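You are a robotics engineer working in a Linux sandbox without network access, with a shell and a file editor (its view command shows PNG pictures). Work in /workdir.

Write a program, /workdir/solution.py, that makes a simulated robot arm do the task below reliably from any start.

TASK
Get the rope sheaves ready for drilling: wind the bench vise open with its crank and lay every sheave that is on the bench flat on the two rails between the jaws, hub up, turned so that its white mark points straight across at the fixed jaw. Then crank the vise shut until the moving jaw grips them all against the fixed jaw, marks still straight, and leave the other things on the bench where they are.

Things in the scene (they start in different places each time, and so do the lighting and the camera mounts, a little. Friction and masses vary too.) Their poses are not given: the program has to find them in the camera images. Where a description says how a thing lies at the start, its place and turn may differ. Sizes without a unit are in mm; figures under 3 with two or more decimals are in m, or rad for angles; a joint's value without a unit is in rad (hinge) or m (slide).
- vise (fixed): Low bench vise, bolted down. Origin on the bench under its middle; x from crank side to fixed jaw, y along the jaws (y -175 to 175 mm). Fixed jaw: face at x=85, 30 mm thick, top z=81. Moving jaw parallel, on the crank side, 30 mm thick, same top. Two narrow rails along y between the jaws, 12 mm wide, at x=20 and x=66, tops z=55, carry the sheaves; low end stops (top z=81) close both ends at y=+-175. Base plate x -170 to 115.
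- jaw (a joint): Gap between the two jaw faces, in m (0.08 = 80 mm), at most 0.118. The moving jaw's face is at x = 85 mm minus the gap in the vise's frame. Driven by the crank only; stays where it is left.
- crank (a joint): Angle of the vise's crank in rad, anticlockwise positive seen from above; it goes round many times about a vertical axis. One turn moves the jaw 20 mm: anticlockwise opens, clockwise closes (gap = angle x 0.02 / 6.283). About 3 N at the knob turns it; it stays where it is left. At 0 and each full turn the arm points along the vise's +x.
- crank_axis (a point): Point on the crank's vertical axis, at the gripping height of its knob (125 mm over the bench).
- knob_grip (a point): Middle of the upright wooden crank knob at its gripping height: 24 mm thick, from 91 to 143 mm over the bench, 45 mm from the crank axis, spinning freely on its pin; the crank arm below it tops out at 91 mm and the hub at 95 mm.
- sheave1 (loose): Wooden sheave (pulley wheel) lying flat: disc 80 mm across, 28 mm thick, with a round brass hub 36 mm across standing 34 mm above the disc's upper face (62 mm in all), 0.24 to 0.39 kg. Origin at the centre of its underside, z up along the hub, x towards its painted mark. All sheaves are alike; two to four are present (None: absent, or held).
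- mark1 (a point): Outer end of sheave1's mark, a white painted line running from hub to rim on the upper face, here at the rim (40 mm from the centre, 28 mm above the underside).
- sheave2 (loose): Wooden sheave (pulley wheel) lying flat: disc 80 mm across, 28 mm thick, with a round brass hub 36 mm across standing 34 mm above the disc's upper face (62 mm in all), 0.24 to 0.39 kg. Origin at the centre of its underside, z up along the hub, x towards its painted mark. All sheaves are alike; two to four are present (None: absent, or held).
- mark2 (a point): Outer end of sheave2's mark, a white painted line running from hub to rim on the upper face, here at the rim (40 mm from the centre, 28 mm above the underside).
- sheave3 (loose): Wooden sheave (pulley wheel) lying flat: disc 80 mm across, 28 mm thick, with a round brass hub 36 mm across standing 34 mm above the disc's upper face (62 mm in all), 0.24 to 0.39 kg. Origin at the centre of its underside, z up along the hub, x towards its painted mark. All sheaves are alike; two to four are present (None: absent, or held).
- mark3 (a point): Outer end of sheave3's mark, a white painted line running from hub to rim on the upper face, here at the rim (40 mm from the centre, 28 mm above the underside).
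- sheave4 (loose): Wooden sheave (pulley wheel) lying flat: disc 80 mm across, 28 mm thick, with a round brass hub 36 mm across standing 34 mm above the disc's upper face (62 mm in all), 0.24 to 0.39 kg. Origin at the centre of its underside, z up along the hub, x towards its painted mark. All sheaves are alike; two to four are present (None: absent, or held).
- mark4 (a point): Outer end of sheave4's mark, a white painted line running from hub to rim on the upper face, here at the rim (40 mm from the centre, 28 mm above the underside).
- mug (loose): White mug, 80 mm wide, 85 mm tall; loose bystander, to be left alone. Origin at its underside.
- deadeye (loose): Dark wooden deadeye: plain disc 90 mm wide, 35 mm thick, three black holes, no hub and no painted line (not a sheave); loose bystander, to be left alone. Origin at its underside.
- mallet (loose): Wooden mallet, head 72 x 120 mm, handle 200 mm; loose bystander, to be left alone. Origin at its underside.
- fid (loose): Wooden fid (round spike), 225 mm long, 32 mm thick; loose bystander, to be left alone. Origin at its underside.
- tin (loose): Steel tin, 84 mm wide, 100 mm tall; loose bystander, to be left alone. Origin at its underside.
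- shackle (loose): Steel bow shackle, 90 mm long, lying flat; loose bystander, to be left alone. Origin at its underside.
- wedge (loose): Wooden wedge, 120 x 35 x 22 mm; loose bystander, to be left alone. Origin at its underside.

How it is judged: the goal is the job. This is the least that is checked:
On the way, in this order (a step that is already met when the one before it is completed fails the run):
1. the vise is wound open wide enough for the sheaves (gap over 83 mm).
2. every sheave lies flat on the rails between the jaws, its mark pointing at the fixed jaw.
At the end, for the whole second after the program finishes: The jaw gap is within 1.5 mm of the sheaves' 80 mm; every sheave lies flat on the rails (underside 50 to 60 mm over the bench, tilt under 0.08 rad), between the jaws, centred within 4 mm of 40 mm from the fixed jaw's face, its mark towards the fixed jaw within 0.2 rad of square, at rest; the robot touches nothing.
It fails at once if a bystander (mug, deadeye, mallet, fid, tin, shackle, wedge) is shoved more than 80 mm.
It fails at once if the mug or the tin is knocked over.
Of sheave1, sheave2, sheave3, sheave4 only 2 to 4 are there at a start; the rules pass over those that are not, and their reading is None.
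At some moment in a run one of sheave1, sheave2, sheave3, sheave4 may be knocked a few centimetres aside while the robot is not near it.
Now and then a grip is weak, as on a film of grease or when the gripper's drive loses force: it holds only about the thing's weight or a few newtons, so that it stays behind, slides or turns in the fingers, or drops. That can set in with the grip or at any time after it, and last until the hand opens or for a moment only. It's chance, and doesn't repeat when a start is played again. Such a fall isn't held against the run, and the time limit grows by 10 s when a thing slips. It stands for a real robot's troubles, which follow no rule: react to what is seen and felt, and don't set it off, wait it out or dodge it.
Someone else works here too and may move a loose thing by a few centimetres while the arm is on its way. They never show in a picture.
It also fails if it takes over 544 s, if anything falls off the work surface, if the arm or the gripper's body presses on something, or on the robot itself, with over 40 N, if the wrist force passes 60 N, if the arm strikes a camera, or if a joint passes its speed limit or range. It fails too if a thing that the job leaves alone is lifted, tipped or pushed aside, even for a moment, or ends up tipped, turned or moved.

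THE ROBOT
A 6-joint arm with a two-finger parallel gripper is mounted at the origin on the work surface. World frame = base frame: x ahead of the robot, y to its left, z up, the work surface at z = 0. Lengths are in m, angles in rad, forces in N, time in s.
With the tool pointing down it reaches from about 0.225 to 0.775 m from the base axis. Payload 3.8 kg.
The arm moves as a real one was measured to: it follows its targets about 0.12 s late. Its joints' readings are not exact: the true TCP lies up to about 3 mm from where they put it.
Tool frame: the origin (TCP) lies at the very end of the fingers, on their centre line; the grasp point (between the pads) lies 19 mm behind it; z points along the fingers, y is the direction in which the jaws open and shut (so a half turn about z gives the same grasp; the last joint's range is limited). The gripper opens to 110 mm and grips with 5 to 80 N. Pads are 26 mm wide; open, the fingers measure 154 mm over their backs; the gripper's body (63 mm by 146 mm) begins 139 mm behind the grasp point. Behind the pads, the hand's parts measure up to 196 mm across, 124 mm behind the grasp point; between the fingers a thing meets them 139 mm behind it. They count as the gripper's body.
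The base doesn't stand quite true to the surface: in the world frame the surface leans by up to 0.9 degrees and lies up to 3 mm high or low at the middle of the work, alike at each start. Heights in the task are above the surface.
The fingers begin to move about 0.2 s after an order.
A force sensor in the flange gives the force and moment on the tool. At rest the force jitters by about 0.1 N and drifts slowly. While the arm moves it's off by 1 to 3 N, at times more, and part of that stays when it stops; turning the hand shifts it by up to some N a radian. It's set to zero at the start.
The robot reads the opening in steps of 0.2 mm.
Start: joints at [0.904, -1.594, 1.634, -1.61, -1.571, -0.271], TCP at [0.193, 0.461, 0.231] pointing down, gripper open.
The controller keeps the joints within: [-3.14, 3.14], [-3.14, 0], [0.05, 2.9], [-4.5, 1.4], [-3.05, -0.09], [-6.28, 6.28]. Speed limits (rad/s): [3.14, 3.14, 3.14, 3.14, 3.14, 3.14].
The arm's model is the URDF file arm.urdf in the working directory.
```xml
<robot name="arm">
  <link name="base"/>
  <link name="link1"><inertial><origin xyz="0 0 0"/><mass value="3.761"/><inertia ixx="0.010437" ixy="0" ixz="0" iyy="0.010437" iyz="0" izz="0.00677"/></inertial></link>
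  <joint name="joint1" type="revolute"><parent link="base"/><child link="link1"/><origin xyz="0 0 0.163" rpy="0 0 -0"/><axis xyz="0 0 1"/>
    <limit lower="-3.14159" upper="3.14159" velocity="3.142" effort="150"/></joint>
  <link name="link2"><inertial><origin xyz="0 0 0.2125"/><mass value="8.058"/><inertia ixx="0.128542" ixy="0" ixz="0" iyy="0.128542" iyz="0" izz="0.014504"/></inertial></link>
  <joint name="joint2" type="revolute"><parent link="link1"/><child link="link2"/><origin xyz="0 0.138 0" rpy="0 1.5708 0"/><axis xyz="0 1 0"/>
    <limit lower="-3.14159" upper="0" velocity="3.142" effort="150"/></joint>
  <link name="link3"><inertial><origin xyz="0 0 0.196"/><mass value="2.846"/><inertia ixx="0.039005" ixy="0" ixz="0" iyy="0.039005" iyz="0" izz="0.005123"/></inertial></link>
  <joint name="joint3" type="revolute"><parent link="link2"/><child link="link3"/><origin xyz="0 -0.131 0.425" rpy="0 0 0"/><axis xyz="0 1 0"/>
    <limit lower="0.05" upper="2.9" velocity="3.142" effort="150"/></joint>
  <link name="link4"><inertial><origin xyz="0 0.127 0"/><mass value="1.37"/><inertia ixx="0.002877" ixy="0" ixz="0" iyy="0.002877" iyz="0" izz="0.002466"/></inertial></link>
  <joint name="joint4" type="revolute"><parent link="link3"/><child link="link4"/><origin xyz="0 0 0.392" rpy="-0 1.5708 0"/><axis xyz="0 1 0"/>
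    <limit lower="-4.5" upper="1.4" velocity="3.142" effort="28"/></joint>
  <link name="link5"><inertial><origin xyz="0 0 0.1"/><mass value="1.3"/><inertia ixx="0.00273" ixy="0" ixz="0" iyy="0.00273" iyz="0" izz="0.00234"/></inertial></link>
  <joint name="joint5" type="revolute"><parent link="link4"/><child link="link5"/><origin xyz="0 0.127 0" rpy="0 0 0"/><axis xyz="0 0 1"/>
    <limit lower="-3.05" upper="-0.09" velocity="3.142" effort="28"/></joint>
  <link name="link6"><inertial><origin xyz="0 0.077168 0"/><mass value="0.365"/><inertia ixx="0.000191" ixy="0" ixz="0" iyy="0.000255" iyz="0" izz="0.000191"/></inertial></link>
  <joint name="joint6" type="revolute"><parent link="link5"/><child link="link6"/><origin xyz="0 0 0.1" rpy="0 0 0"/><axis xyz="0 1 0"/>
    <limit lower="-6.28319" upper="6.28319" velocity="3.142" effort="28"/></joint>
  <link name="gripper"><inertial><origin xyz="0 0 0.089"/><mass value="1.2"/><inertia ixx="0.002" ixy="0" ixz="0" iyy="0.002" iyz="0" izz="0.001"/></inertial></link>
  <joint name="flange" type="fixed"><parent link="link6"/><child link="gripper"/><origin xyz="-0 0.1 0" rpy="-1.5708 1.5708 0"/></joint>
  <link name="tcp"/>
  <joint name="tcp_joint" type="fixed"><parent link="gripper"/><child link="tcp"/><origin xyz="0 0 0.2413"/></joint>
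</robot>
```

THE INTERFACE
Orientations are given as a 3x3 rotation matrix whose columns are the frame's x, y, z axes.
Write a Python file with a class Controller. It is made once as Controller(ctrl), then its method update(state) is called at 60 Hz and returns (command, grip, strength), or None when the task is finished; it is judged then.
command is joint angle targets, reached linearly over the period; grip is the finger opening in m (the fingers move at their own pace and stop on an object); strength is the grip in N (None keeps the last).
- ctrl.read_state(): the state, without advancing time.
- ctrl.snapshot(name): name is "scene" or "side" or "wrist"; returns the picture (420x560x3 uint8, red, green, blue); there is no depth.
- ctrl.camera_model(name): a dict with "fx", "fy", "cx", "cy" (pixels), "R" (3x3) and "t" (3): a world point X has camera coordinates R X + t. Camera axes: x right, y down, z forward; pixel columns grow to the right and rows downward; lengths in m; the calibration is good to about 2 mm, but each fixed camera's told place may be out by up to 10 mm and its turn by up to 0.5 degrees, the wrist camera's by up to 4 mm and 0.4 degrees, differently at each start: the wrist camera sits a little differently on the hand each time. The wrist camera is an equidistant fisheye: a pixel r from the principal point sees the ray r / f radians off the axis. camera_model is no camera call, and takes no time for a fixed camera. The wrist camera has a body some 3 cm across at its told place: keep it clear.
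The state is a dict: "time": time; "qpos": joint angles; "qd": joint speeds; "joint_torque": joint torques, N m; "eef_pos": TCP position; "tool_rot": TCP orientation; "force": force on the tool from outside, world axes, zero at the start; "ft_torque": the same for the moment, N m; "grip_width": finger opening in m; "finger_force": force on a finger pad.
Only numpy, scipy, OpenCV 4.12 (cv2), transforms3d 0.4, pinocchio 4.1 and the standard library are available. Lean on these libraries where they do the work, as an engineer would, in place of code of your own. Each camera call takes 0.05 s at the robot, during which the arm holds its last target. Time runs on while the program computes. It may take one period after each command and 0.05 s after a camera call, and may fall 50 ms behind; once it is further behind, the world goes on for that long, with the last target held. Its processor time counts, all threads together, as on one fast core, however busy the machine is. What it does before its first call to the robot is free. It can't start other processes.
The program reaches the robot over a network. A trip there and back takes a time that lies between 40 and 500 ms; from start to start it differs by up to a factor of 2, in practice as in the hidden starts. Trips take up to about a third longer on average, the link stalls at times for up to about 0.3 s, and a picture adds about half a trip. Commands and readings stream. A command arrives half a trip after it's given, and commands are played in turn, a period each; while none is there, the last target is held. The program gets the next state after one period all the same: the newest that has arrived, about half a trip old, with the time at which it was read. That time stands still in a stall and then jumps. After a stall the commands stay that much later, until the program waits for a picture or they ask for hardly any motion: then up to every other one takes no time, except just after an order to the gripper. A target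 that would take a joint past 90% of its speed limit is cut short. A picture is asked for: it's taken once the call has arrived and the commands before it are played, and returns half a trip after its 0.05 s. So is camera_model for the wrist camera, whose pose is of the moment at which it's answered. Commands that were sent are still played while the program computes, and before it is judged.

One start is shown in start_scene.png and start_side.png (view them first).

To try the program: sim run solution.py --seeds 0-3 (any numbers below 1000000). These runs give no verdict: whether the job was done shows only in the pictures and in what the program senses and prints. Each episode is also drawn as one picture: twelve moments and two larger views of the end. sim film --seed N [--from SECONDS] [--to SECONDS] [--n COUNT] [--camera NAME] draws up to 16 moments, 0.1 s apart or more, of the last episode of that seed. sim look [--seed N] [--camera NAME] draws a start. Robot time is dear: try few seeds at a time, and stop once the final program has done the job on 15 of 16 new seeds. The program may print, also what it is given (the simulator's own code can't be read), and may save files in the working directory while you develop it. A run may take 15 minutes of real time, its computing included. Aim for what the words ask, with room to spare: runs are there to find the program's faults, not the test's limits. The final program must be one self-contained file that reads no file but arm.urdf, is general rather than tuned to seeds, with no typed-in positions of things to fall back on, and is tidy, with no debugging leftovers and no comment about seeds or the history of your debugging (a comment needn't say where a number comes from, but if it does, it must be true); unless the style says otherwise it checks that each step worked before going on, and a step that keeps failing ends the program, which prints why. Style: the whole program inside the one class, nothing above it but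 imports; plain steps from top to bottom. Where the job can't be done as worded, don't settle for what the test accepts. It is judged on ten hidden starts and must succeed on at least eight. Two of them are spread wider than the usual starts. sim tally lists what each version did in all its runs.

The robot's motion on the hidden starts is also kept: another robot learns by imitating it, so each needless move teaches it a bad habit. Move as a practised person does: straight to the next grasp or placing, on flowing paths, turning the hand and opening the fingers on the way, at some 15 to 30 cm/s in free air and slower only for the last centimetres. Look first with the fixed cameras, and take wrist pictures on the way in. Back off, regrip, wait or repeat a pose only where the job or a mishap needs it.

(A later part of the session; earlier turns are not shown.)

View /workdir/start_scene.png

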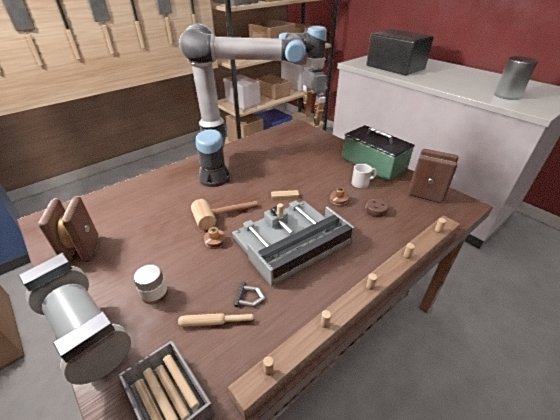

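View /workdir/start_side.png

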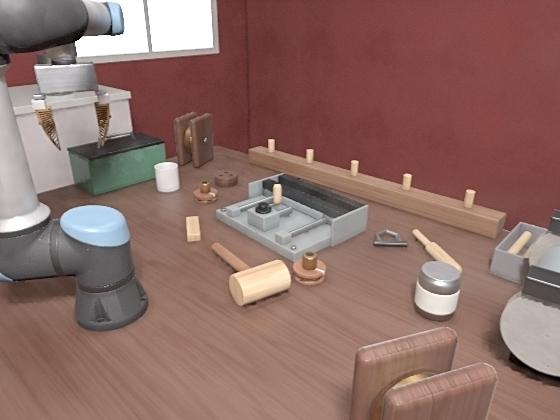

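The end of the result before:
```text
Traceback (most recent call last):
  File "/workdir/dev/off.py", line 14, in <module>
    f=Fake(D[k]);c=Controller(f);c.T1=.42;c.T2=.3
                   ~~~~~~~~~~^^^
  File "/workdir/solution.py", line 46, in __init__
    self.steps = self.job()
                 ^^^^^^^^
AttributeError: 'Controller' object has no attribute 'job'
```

```bash
cd /workdir; sed -i 's/^np.set_printoptions/Controller.job=lambda s:None\nnp.set_printoptions/' dev/off.py; OMP_NUM_THREADS=1 python3 dev/off.py
```

```text
0 [ 0.571  0.01  -0.   ] [ 0.     0.    -0.126] 0.45
  wrist [ 0.016  0.006  0.003  0.004 -0.007  0.034] 0.77 gap 0.0382 [ 1.424  1.424 -0.411  0.591 -0.705 -0.025 -0.053 -0.004] 0.12
  survey 0.18
     [-0.263  0.35   0.   ] [0. 0.] mark 0.02 score 0.98 [0.925 1.027]
     [-0.02  -0.256  0.   ] [0. 0.] mark 2.37 score 0.93 [0.88  0.975]
     [-0.014  0.302  0.   ] [0. 0.] mark 1.36 score 0.92 [0.929 0.903]
  below 0.11
     [-0.267  0.343 -0.004] [ 0.011 -0.008] mark 0.02 score 0.94 0.49445820933337603
     [-0.014  0.304 -0.002] [0.016 0.002] mark 1.38 score 0.91 0.510823366336311
     [-0.013 -0.256 -0.003] [ 0.025 -0.01 ] mark 2.55 score 0.90 0.5302467810453658
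     [-0.02   0.302 -0.   ] [ 0.004 -0.007] mark None score 0.90 0.052102691176994925
     [-0.111  0.001  0.047] [-0.018 -0.099] mark -0.05 score 0.32 0.5778036269099083
     [-0.019 -0.256 -0.002] [ 0.007 -0.006] mark 2.53 score 0.92 0.31059586284332935
1 [ 0.638 -0.054 -0.   ] [-0.    -0.     0.113] 0.43
  wrist [ 0.01   0.01   0.003  0.006 -0.014  0.012] 0.77 gap 0.0282 [ 1.485  1.485 -0.747  0.504 -0.606 -0.702  0.017 -0.014] 0.09
  survey 0.18
     [-0.253 -0.379  0.   ] [0. 0.] mark 1.75 score 1.14 [1.18  1.101]
     [-0.158 -0.244  0.   ] [0. 0.] mark 2.36 score 1.09 [1.145 1.027]
     [-0.189  0.418  0.   ] [0. 0.] mark 1.19 score 1.03 [1.031 1.035]
     [-0.12   0.298  0.   ] [0. 0.] mark -3.02 score 1.02 [1.079 0.954]
  below 0.09
     [-0.121  0.304 -0.004] [0.014 0.003] mark -2.88 score 0.89 0.45014162053904705
     [-0.195  0.424 -0.007] [-0.003  0.   ] mark 1.29 score 0.88 0.5446895143894218
     [-0.158 -0.25  -0.001] [ 0.019 -0.008] mark 2.53 score 0.85 0.6698506942291611
     [-0.126  0.303 -0.002] [-0.011 -0.01 ] mark None score 0.79 0.03316830245077366
     [-0.25  -0.386  0.002] [0.013 0.007] mark 1.88 score 0.71 0.6187746865227142
     [ 0.008 -0.29   0.003] [-0.066  0.081] mark None score 0.36 0.055964973206713155
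     [-0.257 -0.387 -0.002] [ 0.001 -0.011] mark None score 0.91 0.0
     [-0.164 -0.248 -0.   ] [-0.006 -0.   ] mark 2.5 score 0.89 0.5132906244887836
2 [0.59  0.064 0.   ] [ 0.    -0.    -0.052] 0.39
  wrist [-0.004 -0.015  0.003  0.003 -0.007 -0.01 ] 0.78 gap 0.0341 [ 1.421  1.421 -0.481  0.832 -0.863  0.097 -0.083  0.023] 0.1
  survey 0.15
     [-0.041  0.367  0.   ] [0. 0.] mark -0.42 score 1.07 [1.078 1.06 ]
     [ 0.004 -0.348  0.   ] [0. 0.] mark -2.34 score 0.82 [0.752 0.895]
  below 0.1
     [-0.042  0.362 -0.002] [0.001 0.002] mark -0.4 score 0.93 0.5505662268439726
     [ 0.008 -0.349 -0.001] [ 0.017 -0.015] mark -2.36 score 0.82 0.4098698596756929
     [-0.039  0.324 -0.008] [-0.028 -0.081] mark 2.57 score 0.31 0.5640879356050585
     [ 0.004 -0.349 -0.004] [-0.006 -0.01 ] mark -2.41 score 0.92 0.5064670457285821
3 [ 0.56   0.025 -0.   ] [-0.   -0.    0.03] 0.39
  wrist [ 0.001  0.004  0.    -0.01   0.013  0.007] 0.63 gap 0.024 [ 1.537  1.537 -0.576  0.694 -0.624 -0.61  -0.019 -0.009] 0.1
  survey 0.2
     [-0.079  0.309  0.   ] [0. 0.] mark 2.53 score 0.94 [0.853 1.035]
     [-0.108 -0.252  0.   ] [0. 0.] mark -0.14 score 0.93 [0.674 1.195]
  below 0.11
     [-0.092  0.314  0.002] [ 0.021 -0.029] mark 2.6 score 0.89 0.6072311008100816
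     [-0.142  0.021 -0.004] [-0.068 -0.242] mark None score 0.39 0.043681185949961794
     [-0.045  0.422  0.002] [ 0.007 -0.035] mark 0.03 score 0.34 0.2933957185483964
     [-0.011  0.127  0.074] [-0.066  0.018] mark None score 0.32 0.19068843621343787
     [-0.134 -0.227 -0.005] [ 0.012 -0.032] mark -0.19 score 0.90 0.5512188679119162
     [-0.13  -0.108  0.073] [-0.056 -0.075] mark -0.07 score 0.35 0.29337302944868493
     [-0.077 -0.625  0.015] [0.065 0.089] mark None score 0.34 0.0021779621967447363
4 [ 0.602 -0.102  0.   ] [ 0.    -0.    -0.093] 0.43
  wrist [ 0.016  0.004  0.002  0.004 -0.007  0.013] 0.84 gap 0.0332 [ 0.979  0.979 -0.769  0.5   -0.722  0.195 -0.039 -0.015] 0.1
  survey 0.18
     [-0.23   0.471  0.   ] [0. 0.] mark -2.18 score 0.91 [0.963 0.854]
     [-0.245 -0.257  0.   ] [0. 0.] mark 1.82 score 0.90 [0.828 0.981]
     [-0.115 -0.297  0.   ] [0. 0.] mark 2.65 score 0.84 [0.867 0.818]
  below 0.06
     [-0.236  0.467 -0.003] [ 0.    -0.005] mark -2.15 score 0.91 0.37437474102918655
     [-0.107 -0.297 -0.001] [0.003 0.001] mark 2.81 score 0.80 0.48012923152132925
     [-0.114 -0.298 -0.003] [ 0.    -0.006] mark 2.79 score 0.88 0.46758076815867783
     [-0.249 -0.259 -0.006] [ 0.006 -0.022] mark None score 0.86 0.06759537098381133
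     [-0.145  0.042  0.   ] [0.051 0.07 ] mark None score 0.34 0.028200420115716697
5 [ 0.585 -0.009  0.   ] [ 0.    -0.    -0.058] 0.4
  wrist [ 0.002 -0.005  0.003  0.005 -0.005  0.004] 0.79 gap 0.0347 [ 1.393  1.393 -0.425  0.716 -0.79   0.08  -0.054  0.022] 0.1
  survey 0.16
     [-0.136  0.246  0.   ] [0. 0.] mark 0.94 score 0.97 [1.097 0.853]
     [-0.128 -0.261  0.   ] [0. 0.] mark -1.95 score 0.95 [0.852 1.043]
     [-0.048 -0.424  0.   ] [0. 0.] mark -0.05 score 0.87 [0.671 1.06 ]
  below 0.1
     [-0.136  0.247 -0.002] [ 0.014 -0.013] mark 0.99 score 0.87 0.6030279090438864
     [-0.043 -0.421  0.001] [ 0.02  -0.016] mark -0.07 score 0.75 0.546702880596799
     [-0.129 -0.263 -0.005] [-0.004 -0.021] mark None score 0.93 0.19174321694447538
     [-0.048 -0.424 -0.001] [ 0.007 -0.01 ] mark -0.03 score 0.92 0.4982440441830148
     [ 0.07  -0.317 -0.   ] [-0.03   0.061] mark -1.62 score 0.33 0.30656523666682467
6 [ 0.614 -0.074  0.   ] [-0.    -0.    -0.011] 0.42
  wrist [-0.004 -0.008  0.002  0.003 -0.007 -0.001] 0.74 gap 0.0417 [ 1.216  1.216 -0.2   -0.842  0.566 -0.66  -0.044 -0.009] 0.1
  survey 0.2
     [-0.153 -0.246  0.   ] [0. 0.] mark 1.03 score 1.06 [1.061 1.059]
     [-0.149  0.469  0.   ] [0. 0.] mark 1.71 score 0.91 [0.853 0.972]
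  below 0.08
     [-0.151  0.471 -0.001] [0.004 0.002] mark 1.75 score 0.87 0.4246131784577324
     [-0.155  0.463  0.002] [-0.076 -0.024] mark 1.17 score 0.66 0.2820418727292667
     [-0.149 -0.245 -0.   ] [0.007 0.01 ] mark 0.99 score 0.51 0.4776723056603355
     [-0.112  0.008  0.05 ] [ 0.148 -0.13 ] mark None score 0.32 0.15916441252924274
     [-0.155 -0.246 -0.005] [-0.003 -0.014] mark 1.03 score 0.90 0.5239526578601675
7 [0.618 0.012 0.   ] [ 0.   -0.   -0.07] 0.43
  wrist [ 0.004 -0.007  0.003  0.003 -0.009  0.026] 0.8 gap 0.028 [ 1.56   1.56  -0.664  0.677 -0.667 -0.67  -0.152 -0.03 ] 0.1
  survey 0.2
     [-0.085 -0.248  0.   ] [0. 0.] mark -1.88 score 0.88 [0.734 1.026]
     [-0.24  -0.465  0.   ] [0. 0.] mark 0.45 score 0.86 [0.555 1.169]
     [-0.25   0.278  0.   ] [0. 0.] mark -0.58 score 0.72 [0.497 0.937]
  below 0.09
     [-0.247  0.273 -0.001] [ 0.009 -0.01 ] mark -0.58 score 0.90 0.48225592149840657
     [-0.134 -0.019  0.035] [0.02  0.078] mark -2.58 score 0.37 0.3235886028452965
     [-0.078 -0.251 -0.002] [ 0.023 -0.014] mark None score 0.90 0.09670150942007752
     [-0.085 -0.25  -0.004] [-0.011 -0.009] mark -1.99 score 0.88 0.4358091848556966
8 [ 0.642 -0.031 -0.   ] [-0.    -0.     0.083] 0.41
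  survey 0.18
     [-0.225 -0.396  0.   ] [0. 0.] mark -2.23 score 0.79 [0.649 0.934]
     [-0.225 -0.244  0.   ] [0. 0.] mark 2.81 score 0.75 [0.662 0.847]
     [-0.228  0.319  0.   ] [0. 0.] mark 0.61 score 0.65 [0.652 0.65 ]
     [-0.07   0.244  0.   ] [0. 0.] mark -0.94 score 0.58 [0.492 0.66 ]
9 [0.623 0.006 0.   ] [ 0.    -0.     0.071] 0.4
  survey 0.17
     [-0.244  0.44   0.   ] [0. 0.] mark -0.82 score 1.00 [1.029 0.967]
     [-0.259 -0.362  0.   ] [0. 0.] mark 0.02 score 0.99 [0.882 1.101]
     [-0.127 -0.451  0.   ] [0. 0.] mark 2.55 score 0.95 [1.039 0.867]
     [-0.098  0.405  0.   ] [0. 0.] mark 0.45 score 0.90 [1.04  0.757]
10 [0.597 0.06  0.   ] [ 0.    -0.    -0.087] 0.4
  survey 0.2
     [-0.024 -0.468  0.   ] [0. 0.] mark 0.23 score 0.99 [0.883 1.089]
     [-0.146 -0.301  0.   ] [0. 0.] mark -1.34 score 0.85 [0.779 0.915]
     [-0.212  0.303  0.   ] [0. 0.] mark 2.36 score 0.74 [0.768 0.708]
11 [ 0.576 -0.039  0.   ] [ 0.    -0.    -0.096] 0.41
  survey 0.18
     [-0.072 -0.333  0.   ] [0. 0.] mark -2.91 score 1.03 [1.122 0.93 ]
     [-0.142  0.423  0.   ] [0. 0.] mark 1.2 score 0.82 [1.041 0.596]
     [-0.264  0.359  0.   ] [0. 0.] mark -2.39 score 0.76 [0.955 0.564]
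```

```bash
cd /workdir; cat > dev/job.txt <<'E'
    # ------------------------------------------------------------------ the job

    def job(self):
        fixed = self.fixed_views()
        self.find_vise(fixed)
        self.find_hand()
        view = yield from self.look_over_vise()
        self.refine_vise(view)
        self.gap = self.read_gap(view)
        self.survey(fixed)
        self.track(view)
        self.count = min(sum(sheave.score > self.SURE for sheave in self.sheaves), len(self.SEATS))
        if not self.sheaves:
            raise RuntimeError("no sheave is to be seen")
        for _ in range(3):
            yield from self.wind_open()
            yield from self.load_vise()
            if (yield from self.wind_shut()):
                print(f"Done: {len(self.sheaves)} sheaves are gripped, marks towards the fixed jaw.")
                return
        raise RuntimeError("the sheaves keep ending up askew in the shut vise")

    def wind_open(self):
        for _ in range(5):
            turned = (yield from self.take_knob()) and (yield from self.crank([(self.OPEN_GAP, self.CRANK_RATE)]))
            yield from self.let_go()
            if turned:
                return
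            self.gap = self.read_gap((yield from self.look_over_vise()))
            if self.gap > self.OPEN_GAP - 0.002:
                return
        raise RuntimeError("the crank cannot be wound open")

    def load_vise(self):
        """Bring sheaves until a look over the vise shows them all seated."""
        for _ in range(14):
            waiting = [s for s in self.sheaves if not self.between_jaws(s)]
            if not waiting:
                self.track((yield from self.look_over_vise()))
                if len(self.sheaves) < self.count:
                    self.survey(self.fixed_views())
                waiting = [s for s in self.sheaves if not self.seated(s, 0.10)]
            if not waiting and len(self.sheaves) < self.count:
                raise RuntimeError("a sheave is out of sight or no longer lies hub up")
            if not waiting:
                return
            sheave = min(waiting, key=lambda s: np.linalg.norm(s.place - self.hand()[:3]))
            if self.free_seat(sheave) is None:
                sheave = max(filter(self.between_jaws, self.sheaves),
                             key=lambda s: np.abs(self.SEATS - s.place[1]).min())
            sheave = yield from self.pick(sheave)
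            if sheave:
                yield from self.place(sheave)
        raise RuntimeError("a sheave keeps failing to get onto the rails")

    def pick(self, sheave):
        """Take a sheave by its hub, its mark towards the camera; returns it, or None on a miss."""
        self.grip = self.NARROW
        heading = self.grasp_heading(sheave, 0.25)
        yield from self.move(self.route(sheave.place + (0, 0, 0.110), heading))
        self.track((yield from self.look()))
        sheave = self.nearest([s for s in self.sheaves if s.fresh], sheave.place, 0.07)
        if sheave is None:
            return None
        heading = self.grasp_heading(sheave, 0.5)
        yield from self.move([(sheave.place + (0, 0, self.HUB_TOP + 0.030), heading, self.NEAR),
                              (sheave.place + (0, 0, self.HUB_GRIP_Z), heading, 0.10)], self.pressing())
        if not (yield from self.grasp(2 * self.HUB_RADIUS, self.HUB_FORCE)):
            yield from self.let_go()
            return None
        self.sheaves = [s for s in self.sheaves if s is not sheave]
        return sheave

    def place(self, sheave):
        """Carry the held sheave to the vise, see how it sits in the fingers, and set it on the rails."""
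        hang = np.array((0, 0, self.HUB_GRIP_Z))
        seat = self.free_seat(sheave)
        goal = sheave.place if seat is None else seat
        heading = self.wrap(self.hand()[3] - sheave.mark)
        if not (yield from self.move(self.route(goal + hang, heading, hang[2]), self.grip_lost)):
            yield from self.look_for_dropped()
            return
        view = yield from self.look()
        hand = self.hand()
        held = self.match_sheave(view, [hand[:3] - hang - (0, 0, slip) for slip in (0, 0.01, 0.02)], 0.012)
        if self.grip_lost():
            yield from self.look_for_dropped()
            return
        if held is None:
            raise RuntimeError("the thing in the fingers does not look like a sheave")
        gaps = self.gap + np.array((0, -0.02, -0.04))
        if self.jaw_match(view, gaps)[1:].max() > max(self.jaw_match(view, gaps)[0], 0.3):
            raise RuntimeError("the jaws did not open with the crank")
        self.track(view, held)
        seat = self.free_seat(held)
        if seat is None:
            seat = sheave.place
        twist = -held.mark if held.marked else 0
        goal = seat + self.turn(twist) @ (hand[:3] - held.place)
        heading = hand[3] + twist
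        legs = self.route(goal, heading, hand[2] - held.place[2])
        yield from self.move(legs + [(goal + (0, 0, 0.012), heading, self.NEAR), (goal, heading, self.SLOW)],
                             self.pressing())
        yield from self.let_go()
        held.place, held.mark = seat, 0.0
        self.sheaves.append(held)

    def wind_shut(self):
        """Crank the jaw onto the sheaves; returns whether they are then all seated."""
        grip_gap = 2 * self.DISC_RADIUS
        for _ in range(4):
            firm = False
            if (yield from self.take_knob()):
                yield from self.crank([(grip_gap + 0.001, self.CRANK_RATE), (grip_gap - 0.001, 0.4)], self.CLAMP_FORCE)
                firm = not self.grip_lost()
            yield from self.let_go()
            view = yield from self.look_over_vise()
            self.gap = self.read_gap(view)
            self.track(view)
            if len(self.sheaves) < self.count or not all(self.seated(s, 0.16) for s in self.sheaves):
                return False
            if firm and self.gap < grip_gap + 0.0008:
                return True
        raise RuntimeError("the crank does not shut the jaw on the sheaves")

    def look_over_vise(self):
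        legs = self.route(self.OVERVIEW, 0.0)
        yield from self.move(legs, opening=self.WIDE)
        return (yield from self.look())

    def look_for_dropped(self):
        """Look down on where the fingers came up empty; failing that, ask the fixed cameras."""
        yield from self.move(self.route((*self.lost_at[:2], self.OVERVIEW[2]), self.hand()[3]), opening=self.WIDE)
        self.track((yield from self.look()))
        if len(self.sheaves) < self.count:
            self.survey(self.fixed_views())

    def look(self):
        yield from self.hold(0.12)
        return self.wrist_view()

    # ------------------------------------------------------------------ where the sheaves go

    def between_jaws(self, sheave):
        return abs(sheave.place[0] - self.SEAT_X) < 0.075 and abs(sheave.place[1]) < self.HALF_LENGTH + 0.03

    def seated(self, sheave, tolerance):
        x, _, z = sheave.place
        return (self.between_jaws(sheave) and abs(x - self.SEAT_X) < 0.012 and abs(z - self.RAIL_TOP) < 0.007
                and np.linalg.norm(sheave.lean) < 0.12 and sheave.marked and abs(sheave.mark) < tolerance)

    def free_seat(self, sheave):
        """Where this sheave fits on the rails, by preference an inner seat on its own side; or None."""
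        ys = np.arange(-0.131, 0.1311, 0.001)
        for other in self.sheaves:
            if other is not sheave and self.between_jaws(other):
                ys = ys[np.abs(ys - other.place[1]) > 2 * self.DISC_RADIUS + 0.0035]
        if not len(ys):
            return None
        cost = 10 * np.abs(ys[:, None] - self.SEATS).min(axis=1) + np.abs(ys - sheave.place[1])
        if not self.between_jaws(sheave):
            cost += 1.5 * np.abs(ys)
        return np.array((self.SEAT_X, ys[cost.argmin()], self.RAIL_TOP))

    def grasp_heading(self, sheave, slack):
        """The heading nearest the present one that lies within this slack of the sheave's mark."""
        now = self.hand()[3]
        mark = now + self.wrap(sheave.mark - now)
        if abs(mark) > 4.2:
            mark = sheave.mark
        return np.clip(now, mark - slack, mark + slack)

    @staticmethod
    def nearest(sheaves, place, within):
        distances = [np.linalg.norm((s.place - place)[:2]) for s in sheaves]
        return sheaves[np.argmin(distances)] if sheaves and min(distances) < within else None

    @staticmethod
    def wrap(angle):
        return (angle + np.pi) % (2 * np.pi) - np.pi

    # ------------------------------------------------------------------ fingers and crank

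    def grasp(self, width, force):
        """Close the fingers; returns whether they stopped on something of this width."""
        self.grip, self.strength, self.held_width = 0.0, force, width
        for _ in range(round(2.5 / self.PERIOD)):
            yield from self.hold(self.PERIOD)
            if self.grip_lost():
                break
            if self.state["finger_force"] > 0.5 and self.state["grip_width"] < width + 0.004:
                return True
        return False

    def grip_lost(self):
        self.lost_at = self.vise.actInv(self.state["eef_pos"])
        return self.state["grip_width"] < self.held_width - 0.005

    def let_go(self):
        self.grip = self.NARROW
        yield from self.hold(0.3)

    def pressing(self):
        """A test for the hand bearing down on something, against the force as it is now."""
        rest = self.state["force"][2]
        return lambda: self.state["force"][2] - rest > 15

    def take_knob(self):
        self.grip = self.NARROW
        yield from self.move([(self.knob(self.gap, self.KNOB_TOP + 0.028), 0.0, self.FAST),
                              (self.knob(self.gap, self.KNOB_GRIP_Z), 0.0, 0.10)], self.pressing())
        self.rest_force = self.state["force"].copy()
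        return (yield from self.grasp(2 * self.KNOB_RADIUS, self.KNOB_FORCE))

    def crank(self, stages, most=30):
        """Lead the knob round through (gap, rad/s) stages; False if it is lost or pushes back too hard."""
        gaps = [self.gap] + [gap for gap, _ in stages]
        times = np.abs(np.diff(gaps)) / self.GAP_PER_RAD / [rate for _, rate in stages]
        gaps = self.flowing(np.c_[gaps], times)[:, 0]
        sense = np.sign(gaps[-1] - gaps[0])

        def blocked():
            arm = self.vise.actInv(self.state["eef_pos"]) - (self.CRANK_X, 0, 0)
            force = self.vise.rotation.T @ (self.state["force"] - self.rest_force)
            return self.grip_lost() or -sense * np.cross(arm, force)[2] / self.CRANK_RADIUS > most

        self.gap = gaps[-1]
        path = np.c_[self.knob(gaps, self.KNOB_GRIP_Z), np.zeros(len(gaps))]
        return (yield from self.follow(path, blocked))

    # ------------------------------------------------------------------ moving the arm

    def find_hand(self):
        """Note where the hand starts and how the wrist camera sits on it."""
        self.joints = self.state["qpos"].copy()
        self.position = self.state["eef_pos"].copy()
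        self.world_heading = np.arctan2(-self.state["tool_rot"][1, 0], -self.state["tool_rot"][0, 0])
        self.lens = self.ctrl.camera_model("wrist")
        self.mount = pin.SE3(self.lens["R"], self.lens["t"]) * pin.SE3(self.state["tool_rot"], self.position)
        self.mount_errors = []
        self.wrist_view()

    def hand(self):
        """The commanded fingertip place and heading."""
        return np.r_[self.vise.actInv(self.position), self.world_heading - self.vise_yaw()]

    def vise_yaw(self):
        return np.arctan2(self.vise.rotation[1, 0], self.vise.rotation[0, 0])

    def route(self, goal, heading, hang=0.0):
        """Legs of the lowest arch to (or to above) the goal that clears what stands on the way."""
        start = self.hand()
        way = np.linspace(start, np.r_[goal, heading], 41)
        floor = np.where(self.over_vise(way, -0.03), self.JAW_TOP, self.BYSTANDER_TOP)
        posts = [(s.place + (0, 0, self.HUB_TOP), 0.075) for s in self.sheaves]
        if self.gap is not None:
            posts += [(self.knob(self.gap, self.KNOB_TOP), 0.085), ((self.CRANK_X, 0, 0.095), 0.08)]
        for top, berth in posts:
            floor = np.maximum(floor, top[2] * (np.linalg.norm(way[:, :2] - top[:2], axis=1) < berth))
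        way[:, 2] = np.maximum(way[:, 2], floor + 0.020 + hang)
        corners = [0]
        while corners[-1] < 40:
            rises = (way[corners[-1] + 1:, 2] - way[corners[-1], 2] - 1e-6) / np.arange(1, 41 - corners[-1])
            corners.append(corners[-1] + 1 + rises.argmax())
        return [(way[i, :3], way[i, 3], self.FAST if i else 0.2) for i in corners]

    def move(self, legs, stop=None, opening=None):
        """Flow through (place, heading, speed) legs; returns False if stopped on the way."""
        poses = np.array([self.hand()] + [np.r_[place, heading] for place, heading, _ in legs])
        steps = np.diff(poses, axis=0)
        times = np.maximum(np.linalg.norm(steps[:, :3], axis=1) / [speed for _, _, speed in legs],
                           np.abs(steps[:, 3]) / self.TURN_RATE)
        return (yield from self.follow(self.flowing(poses, times), stop, opening))

    def flowing(self, poses, times):
        """One pose per period along straight legs, with start, corners and end rounded off."""
        window = np.hanning(31)
        reached = np.r_[0, np.cumsum(times + 1e-9)] / self.PERIOD
        ticks = np.arange(3 - len(window), reached[-1] + len(window) - 1)
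        return np.transpose([np.convolve(np.interp(ticks, reached, axis), window / window.sum(), "valid")
                             for axis in poses.T])

    def follow(self, path, stop=None, opening=None):
        """Play a path, braking along it once `stop` holds; the fingers go to `opening` when high enough."""
        tick, pace = 0.0, 1.0
        while tick < len(path) - 1 and pace > 0:
            if pace < 1 or (stop and stop()):
                pace -= 0.1
            tick += max(pace, 0)
            pose = np.array([np.interp(tick, np.arange(len(path)), axis) for axis in path.T])
            if opening and pose[2] > 0.125:
                self.grip = opening
            self.position, self.world_heading = self.vise.act(pose[:3]), pose[3] + self.vise_yaw()
            self.solve_joints()
            yield self.joints.copy(), self.grip, self.strength
        return pace == 1

    def hold(self, seconds):
        for _ in range(round(seconds / self.PERIOD)):
            yield self.joints.copy(), self.grip, self.strength

    def solve_joints(self):
        """Newton steps from the last joint targets to the commanded pose, fingers pointing down."""
        wanted = self.turn(self.world_heading) * (-1, 1, -1)
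        for _ in range(3):
            jacobian = pin.computeFrameJacobian(self.arm, self.arm_data, self.joints, self.tcp, pin.LOCAL_WORLD_ALIGNED)
            tool = pin.updateFramePlacement(self.arm, self.arm_data, self.tcp)
            error = np.r_[self.position - tool.translation, pin.log3(wanted @ tool.rotation.T)]
            self.joints = self.joints + np.linalg.solve(jacobian, error)
        if np.linalg.norm(error) > 1e-3 or self.joints[2] < 0.15:
            raise RuntimeError("the way leads out of the arm's reach")
E
python3 - <<'E'
s=open('solution.py').read()
def R(a,b):
    global s
    assert a in s,a
    s=s.replace(a,b)
R("    #JOB\n",open('dev/job.txt').read())
R("    OPEN_GAP, SEAT_X, SEAT_PITCH = 0.092, 0.040, 0.086\n","    OPEN_GAP, SEAT_X, SEATS = 0.092, 0.040, np.array((-0.129, -0.043, 0.043, 0.129))\n")
R("HUB_FORCE, KNOB_FORCE = 25, 20","HUB_FORCE, KNOB_FORCE, CLAMP_FORCE = 22, 14, 12")
R("0.220)\n","0.220)\n\n    # Match scores: enough to go and have a look, and enough to count as a sheave.\n    LIKELY, SURE = 0.45, 0.60\n")
R("        self.sheaves = []\n","        self.gap = None\n        self.sheaves = []\n")
R('''    def match_vise(''','''    def refine_vise(self, view):
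        pose, score = self.match_vise(view, 0.030, 0.06)
        if score < 0.45:
            raise RuntimeError("the wrist camera does not show the vise where the fixed cameras put it")
        self.vise *= self.rigid(pose)

    def match_vise(''')
R("        self.dbg = (knob[best % 360], knob.max(), self.jaw_match(view, gaps[best % 360::360]))\n","")
R('''        """The sheaves that the two fixed cameras show on the bench."""
''','''        """Add the sheaves that the two fixed cameras, trued up on the vise, show on the bench."""
        for view in views:
            shift = self.match_vise(view, 0.028, 0)[0][:3]
            view.pose *= pin.SE3(np.eye(3), self.vise.rotation @ shift)
''')
R('''score=scores.mean(), dbg=scores))
        return self.distinct(found, self.T1)
''','''marked=False, fresh=False, score=scores.mean()))
        self.sheaves += [s for s in self.distinct(found, self.LIKELY) if not self.nearest(self.sheaves, s.place, 0.07)]

    def track(self, view, held=None):
        """Bring the list of sheaves up to date with a wrist picture."""
        seen = [s for s in self.sheaves_below(view) if not held or np.linalg.norm(s.place - held.place) > 0.04]
        for sheave in seen:
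            before = self.nearest(self.sheaves, sheave.place, 0.07)
            if before and not sheave.marked:
                sheave.mark = before.mark
        hidden = [s for s in self.sheaves if not self.nearest(seen, s.place, 0.07) and not self.in_plain_view(view, s)]
        for sheave in hidden:
            sheave.fresh = False
        self.sheaves = seen + hidden

    def in_plain_view(self, view, sheave):
        rim = self.circle(sheave.place + (0, 0, self.DISC_TOP), self.DISC_RADIUS, 24)[:, 0]
        ray = self.eye(view) - sheave.place
        return self.sample(view.clear, self.project(view, rim)).mean() > 0.75 and np.hypot(*ray[:2]) < 0.6 * ray[2]
''')
R("self.T2","self.SURE")
R("mark=np.radians(paint.argmax() - 180) if paint.max() > 0.2 else None, dbg=paint.max())","mark=np.radians(paint.argmax() - 180), marked=paint.max() > 0.2, fresh=True)")
R("self.circle((0, 0, self.DISC_TOP), self.DISC_RADIUS, 48)","self.circle((0, 0, self.DISC_TOP), 0.0397, 48)")
R('''    def fixed_view(self, name):
        model = self.ctrl.camera_model(name)
        pose = pin.SE3(np.array(model["R"]), np.array(model["t"]))
        image = self.ctrl.snapshot(name)
        return self.make_view(image, model, pose, np.ones(image.shape[:2], np.float32), wrist=False)
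''','''    def fixed_views(self):
        models = {name: self.ctrl.camera_model(name) for name in ("scene", "side")}
        return [self.make_view(self.ctrl.snapshot(name), model, pin.SE3(model["R"], model["t"]), wrist=False)
                for name, model in models.items()]
''')
R('''self.vise.inverse(),
                              np.ones(image.shape[:2], np.float32), wrist=True)''','self.vise.inverse(), wrist=True)')
R("pose, clear, wrist):","pose, wrist):")
R("clear=clear, colour=colour, red","clear=np.ones_like(b), colour=colour,\n                               red")
open('solution.py','w').write(s)
E
cat > dev/wrap.txt <<'E'


import pickle
np.set_printoptions(precision=3,suppress=True,linewidth=170)
Base=Controller
class Controller(Base):
    def __init__(s,c):
        s.log=[];s.pics=[];s.ev=[];s.cur=''
        class P:
            read_state=staticmethod(c.read_state)
            def camera_model(_,n):
                m=c.camera_model(n);s.pics.append(('model',n,m));return m
            def snapshot(_,n):
                im=c.snapshot(n);s.pics.append((n,im,c.read_state(),s.vise.homogeneous.copy()));return im
        Base.__init__(s,P())
    def say(s,*a): s.ev.append('%6.1f '%s.state['time']+' '.join(map(str,a)))
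    def update(s,st):
        r=None
        try: r=Base.update(s,st)
        finally:
            if r is None or len(s.log)%100000==0 or np.linalg.norm(st['force'])>50: s.dump()
        if r is None: print('\n'.join(e for e in s.ev if VERBOSE or '!' in e or e is s.ev[-1]));return r
        s.log.append(np.r_[st['time'],s.vise.actInv(st['eef_pos']),s.vise.rotation.T@st['force'],st['grip_width'],st['finger_force'],s.hand(),r[1]])
        return s.inject(r)
    def inject(s,r): return r
    def dump(s): pickle.dump(dict(log=np.array(s.log),pics=s.pics,ev=s.ev),open(f'/workdir/data/run{SEED}.pkl','wb'))
    def fmt(s,x): return f"[{(x.place*1e3).round(1)} m{x.mark:.2f}{'' if x.marked else '?'} l{np.linalg.norm(x.lean):.2f} s{x.score:.2f}]"
    def track(s,v,held=None):
        Base.track(s,v,held)
        if held: s.say('held',s.fmt(held),'off',((held.place-s.hand()[:3])*1e3).round(1),'jaw',s.jaw_match(v,s.gap+np.array((0,-.02,-.04))))
        s.say('track gap %.2f'%(s.gap*1e3),len(s.sheaves),*[s.fmt(x) for x in s.sheaves if x.fresh])
    def survey(s,v):
        Base.survey(s,v);s.say('survey'+'!'*hasattr(s,'count'),*map(s.fmt,s.sheaves))
    def follow(s,*a,**k):
        r=yield from Base.follow(s,*a,**k)
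        if not r: s.say('stop!',s.hand(),s.state['force'],s.state['grip_width'])
        return r
    def grasp(s,*a):
        r=yield from Base.grasp(s,*a);s.say('grasp'+'!'*(not r),s.state['grip_width']);return r
E
cat > dev/go.sh <<'E'
#!/bin/bash
# usage: go.sh verbose seeds...
cd /workdir; v=$1; shift
for k in "$@"; do (cat solution.py dev/wrap.txt $EXTRA; echo "SEED=$k;VERBOSE=$v") > dev/t.py; sim run dev/t.py --seeds $k | grep -v '^1 run'; done
E
cat > dev/plot.py <<'E'
import pickle,sys,numpy as np,cv2
L=pickle.load(open(f'/workdir/data/run{sys.argv[1]}.pkl','rb'))['log']
if len(sys.argv)>2: L=L[(L[:,0]>float(sys.argv[2]))&(L[:,0]<float(sys.argv[3]))]
t=L[:,0];im=np.full((1000,1700,3),255,'u1');X=60+(t-t[0])/(t[-1]-t[0])*1620
for i,(Y,n) in enumerate(((L[:,1:4],'pos'),(L[:,4:7],'force'),(L[:,[7,13]],'grip'),(L[:,8:9],'ff'))):
    lo,hi=Y.min(),Y.max()
    for v in np.linspace(lo,hi,5):
        y=int(i*240+230-(v-lo)/(hi-lo+1e-9)*215);cv2.line(im,(60,y),(1680,y),(225,)*3);cv2.putText(im,'%.3g'%v,(0,y),0,.4,(0,0,0))
    for y,c in zip(Y.T,((0,0,255),(0,160,0),(255,0,0))): cv2.polylines(im,[np.c_[X,i*240+230-(y-lo)/(hi-lo+1e-9)*215].astype('i4')],False,c)
for v in np.arange(np.ceil(t[0]),t[-1],max(1,int((t[-1]-t[0])/30))): cv2.putText(im,'%d'%v,(int(55+(v-t[0])/(t[-1]-t[0])*1620),985),0,.45,(0,0,0))
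cv2.imwrite('/workdir/pics/p.png',im)
E
chmod +x dev/go.sh; time dev/go.sh 1 1; python3 dev/plot.py 1
```

```text
seed 1: ran (67.25 s, 2.14 s of it while the program computed)
  peaks (forces smoothed over 0.04 s; joint_speed as a share of its limit): {'wrist_N': 23.1, 'joint_speed': 0.71}; upsets: ['sheave3 knocked at 44.1 s']
  printed:
    Done: 4 sheaves are gripped, marks towards the fixed jaw.
       6.5 survey [[-252.  -378.6    0. ] m1.80? l0.00 s1.14] [[-158.  -245.1    0. ] m2.36? l0.00 s1.09] [[-189.2  419.7    0. ] m1.19? l0.00 s1.03] [[-120.4  298.9    0. ] m-2.98? l0.00 s1.02]
       6.5 track gap 28.22 4 [[-157.7 -248.3    1.2] m2.36? l0.01 s0.90] [[-126.1  302.3    1.1] m-2.91 l0.01 s0.86]
       9.2 grasp 0.02156
      18.5 track gap 92.00 4 [[-161.6 -248.6    2.1] m2.51 l0.01 s0.86]
      20.6 grasp 0.033440000000000004
      23.8 held [[ 39.5 -44.1 100.1] m-0.02 l0.02 s0.89] off [ -0.5  -1.1 -36.9] jaw [ 0.422 -0.624 -0.251]
      23.8 track gap 92.00 3
      28.1 track gap 92.00 4 [[-122.3  304.7    0.8] m-2.90 l0.01 s0.87] [[-193.7  424.2   -1. ] m1.26 l0.00 s0.84]
      30.1 grasp 0.03608
      33.6 held [[ 39.7  41.7 101.2] m0.00 l0.03 s0.81] off [ -0.3  -1.3 -35.8] jaw [ 0.167 -0.328 -0.023]
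      33.6 track gap 92.00 3 [[ 43.6 -41.3  57.8] m0.02 l0.01 s0.69]
      38.2 track gap 92.00 4 [[-192.7  424.6   -1.6] m1.26 l0.02 s0.88]
      40.1 grasp 0.033440000000000004
      43.4 held [[ 40.5 126.3 105. ] m0.03 l0.04 s0.78] off [  0.5  -2.7 -32. ] jaw [ 0.374 -0.636 -0.114]
      43.4 track gap 92.00 3 [[42.2 44.5 54.2] m0.00 l0.02 s0.89] [[ 44.  -41.9  55.3] m0.00 l0.01 s0.86]
      48.6 track gap 92.00 4 [[-290.1 -324.1    0.4] m1.88 l0.01 s0.90]
      50.9 grasp 0.033440000000000004
      54.3 held [[  41.1 -132.5  103.9] m0.02 l0.05 s0.83] off [  1.1  -3.5 -33.1] jaw [ 0.06  -0.464 -0.099]
      54.3 track gap 92.00 3
      58.0 track gap 92.00 4 [[ 37.  134.5  55.5] m-0.02 l0.01 s0.90] [[  43.  -122.8   55.9] m-0.03 l0.01 s0.89] [[39.4 47.2 56.3] m0.02 l0.01 s0.89] [[ 41.  -38.8  56.9] m0.00 l0.01 s0.88]
      60.4 grasp 0.02178
      65.5 track gap 79.94 4 [[44.3 47.1 55.5] m0.02 l0.01 s0.90] [[ 44.  -39.3  57.2] m0.00 l0.01 s0.89] [[  44.2 -122.4   57.4] m-0.05 l0.02 s0.89] [[ 44.  134.1  55.8] m-0.02 l0.01 s0.89]
seed 1 drawn, picture: /workdir/pics/film_21_1.png

real	1m10.548s
user	0m0.045s
sys	0m0.002s
```

View /workdir/pics/film_21_1.png

View /workdir/pics/p.png

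```bash
cd /workdir; cat > dev/pics.py <<'E'
import pickle,sys,numpy as np,cv2
P=[p for p in pickle.load(open(f'/workdir/data/run{sys.argv[1]}.pkl','rb'))['pics'] if p[0]=='wrist'][1:]
if len(sys.argv)>2: P=[p for p in P if float(sys.argv[2])<p[2]['time']<float(sys.argv[3])]
I=[cv2.putText(p[1][:350,:,::-1].copy(),'%.1f'%p[2]['time'],(5,20),0,.6,(0,255,0),2) for p in P]
I+=[I[0]*0]*(-len(I)%3)
cv2.imwrite('/workdir/pics/w.png',np.vstack([np.hstack(I[i:i+3]) for i in range(0,len(I),3)]))
E
python3 dev/pics.py 1
```

View /workdir/pics/w.png

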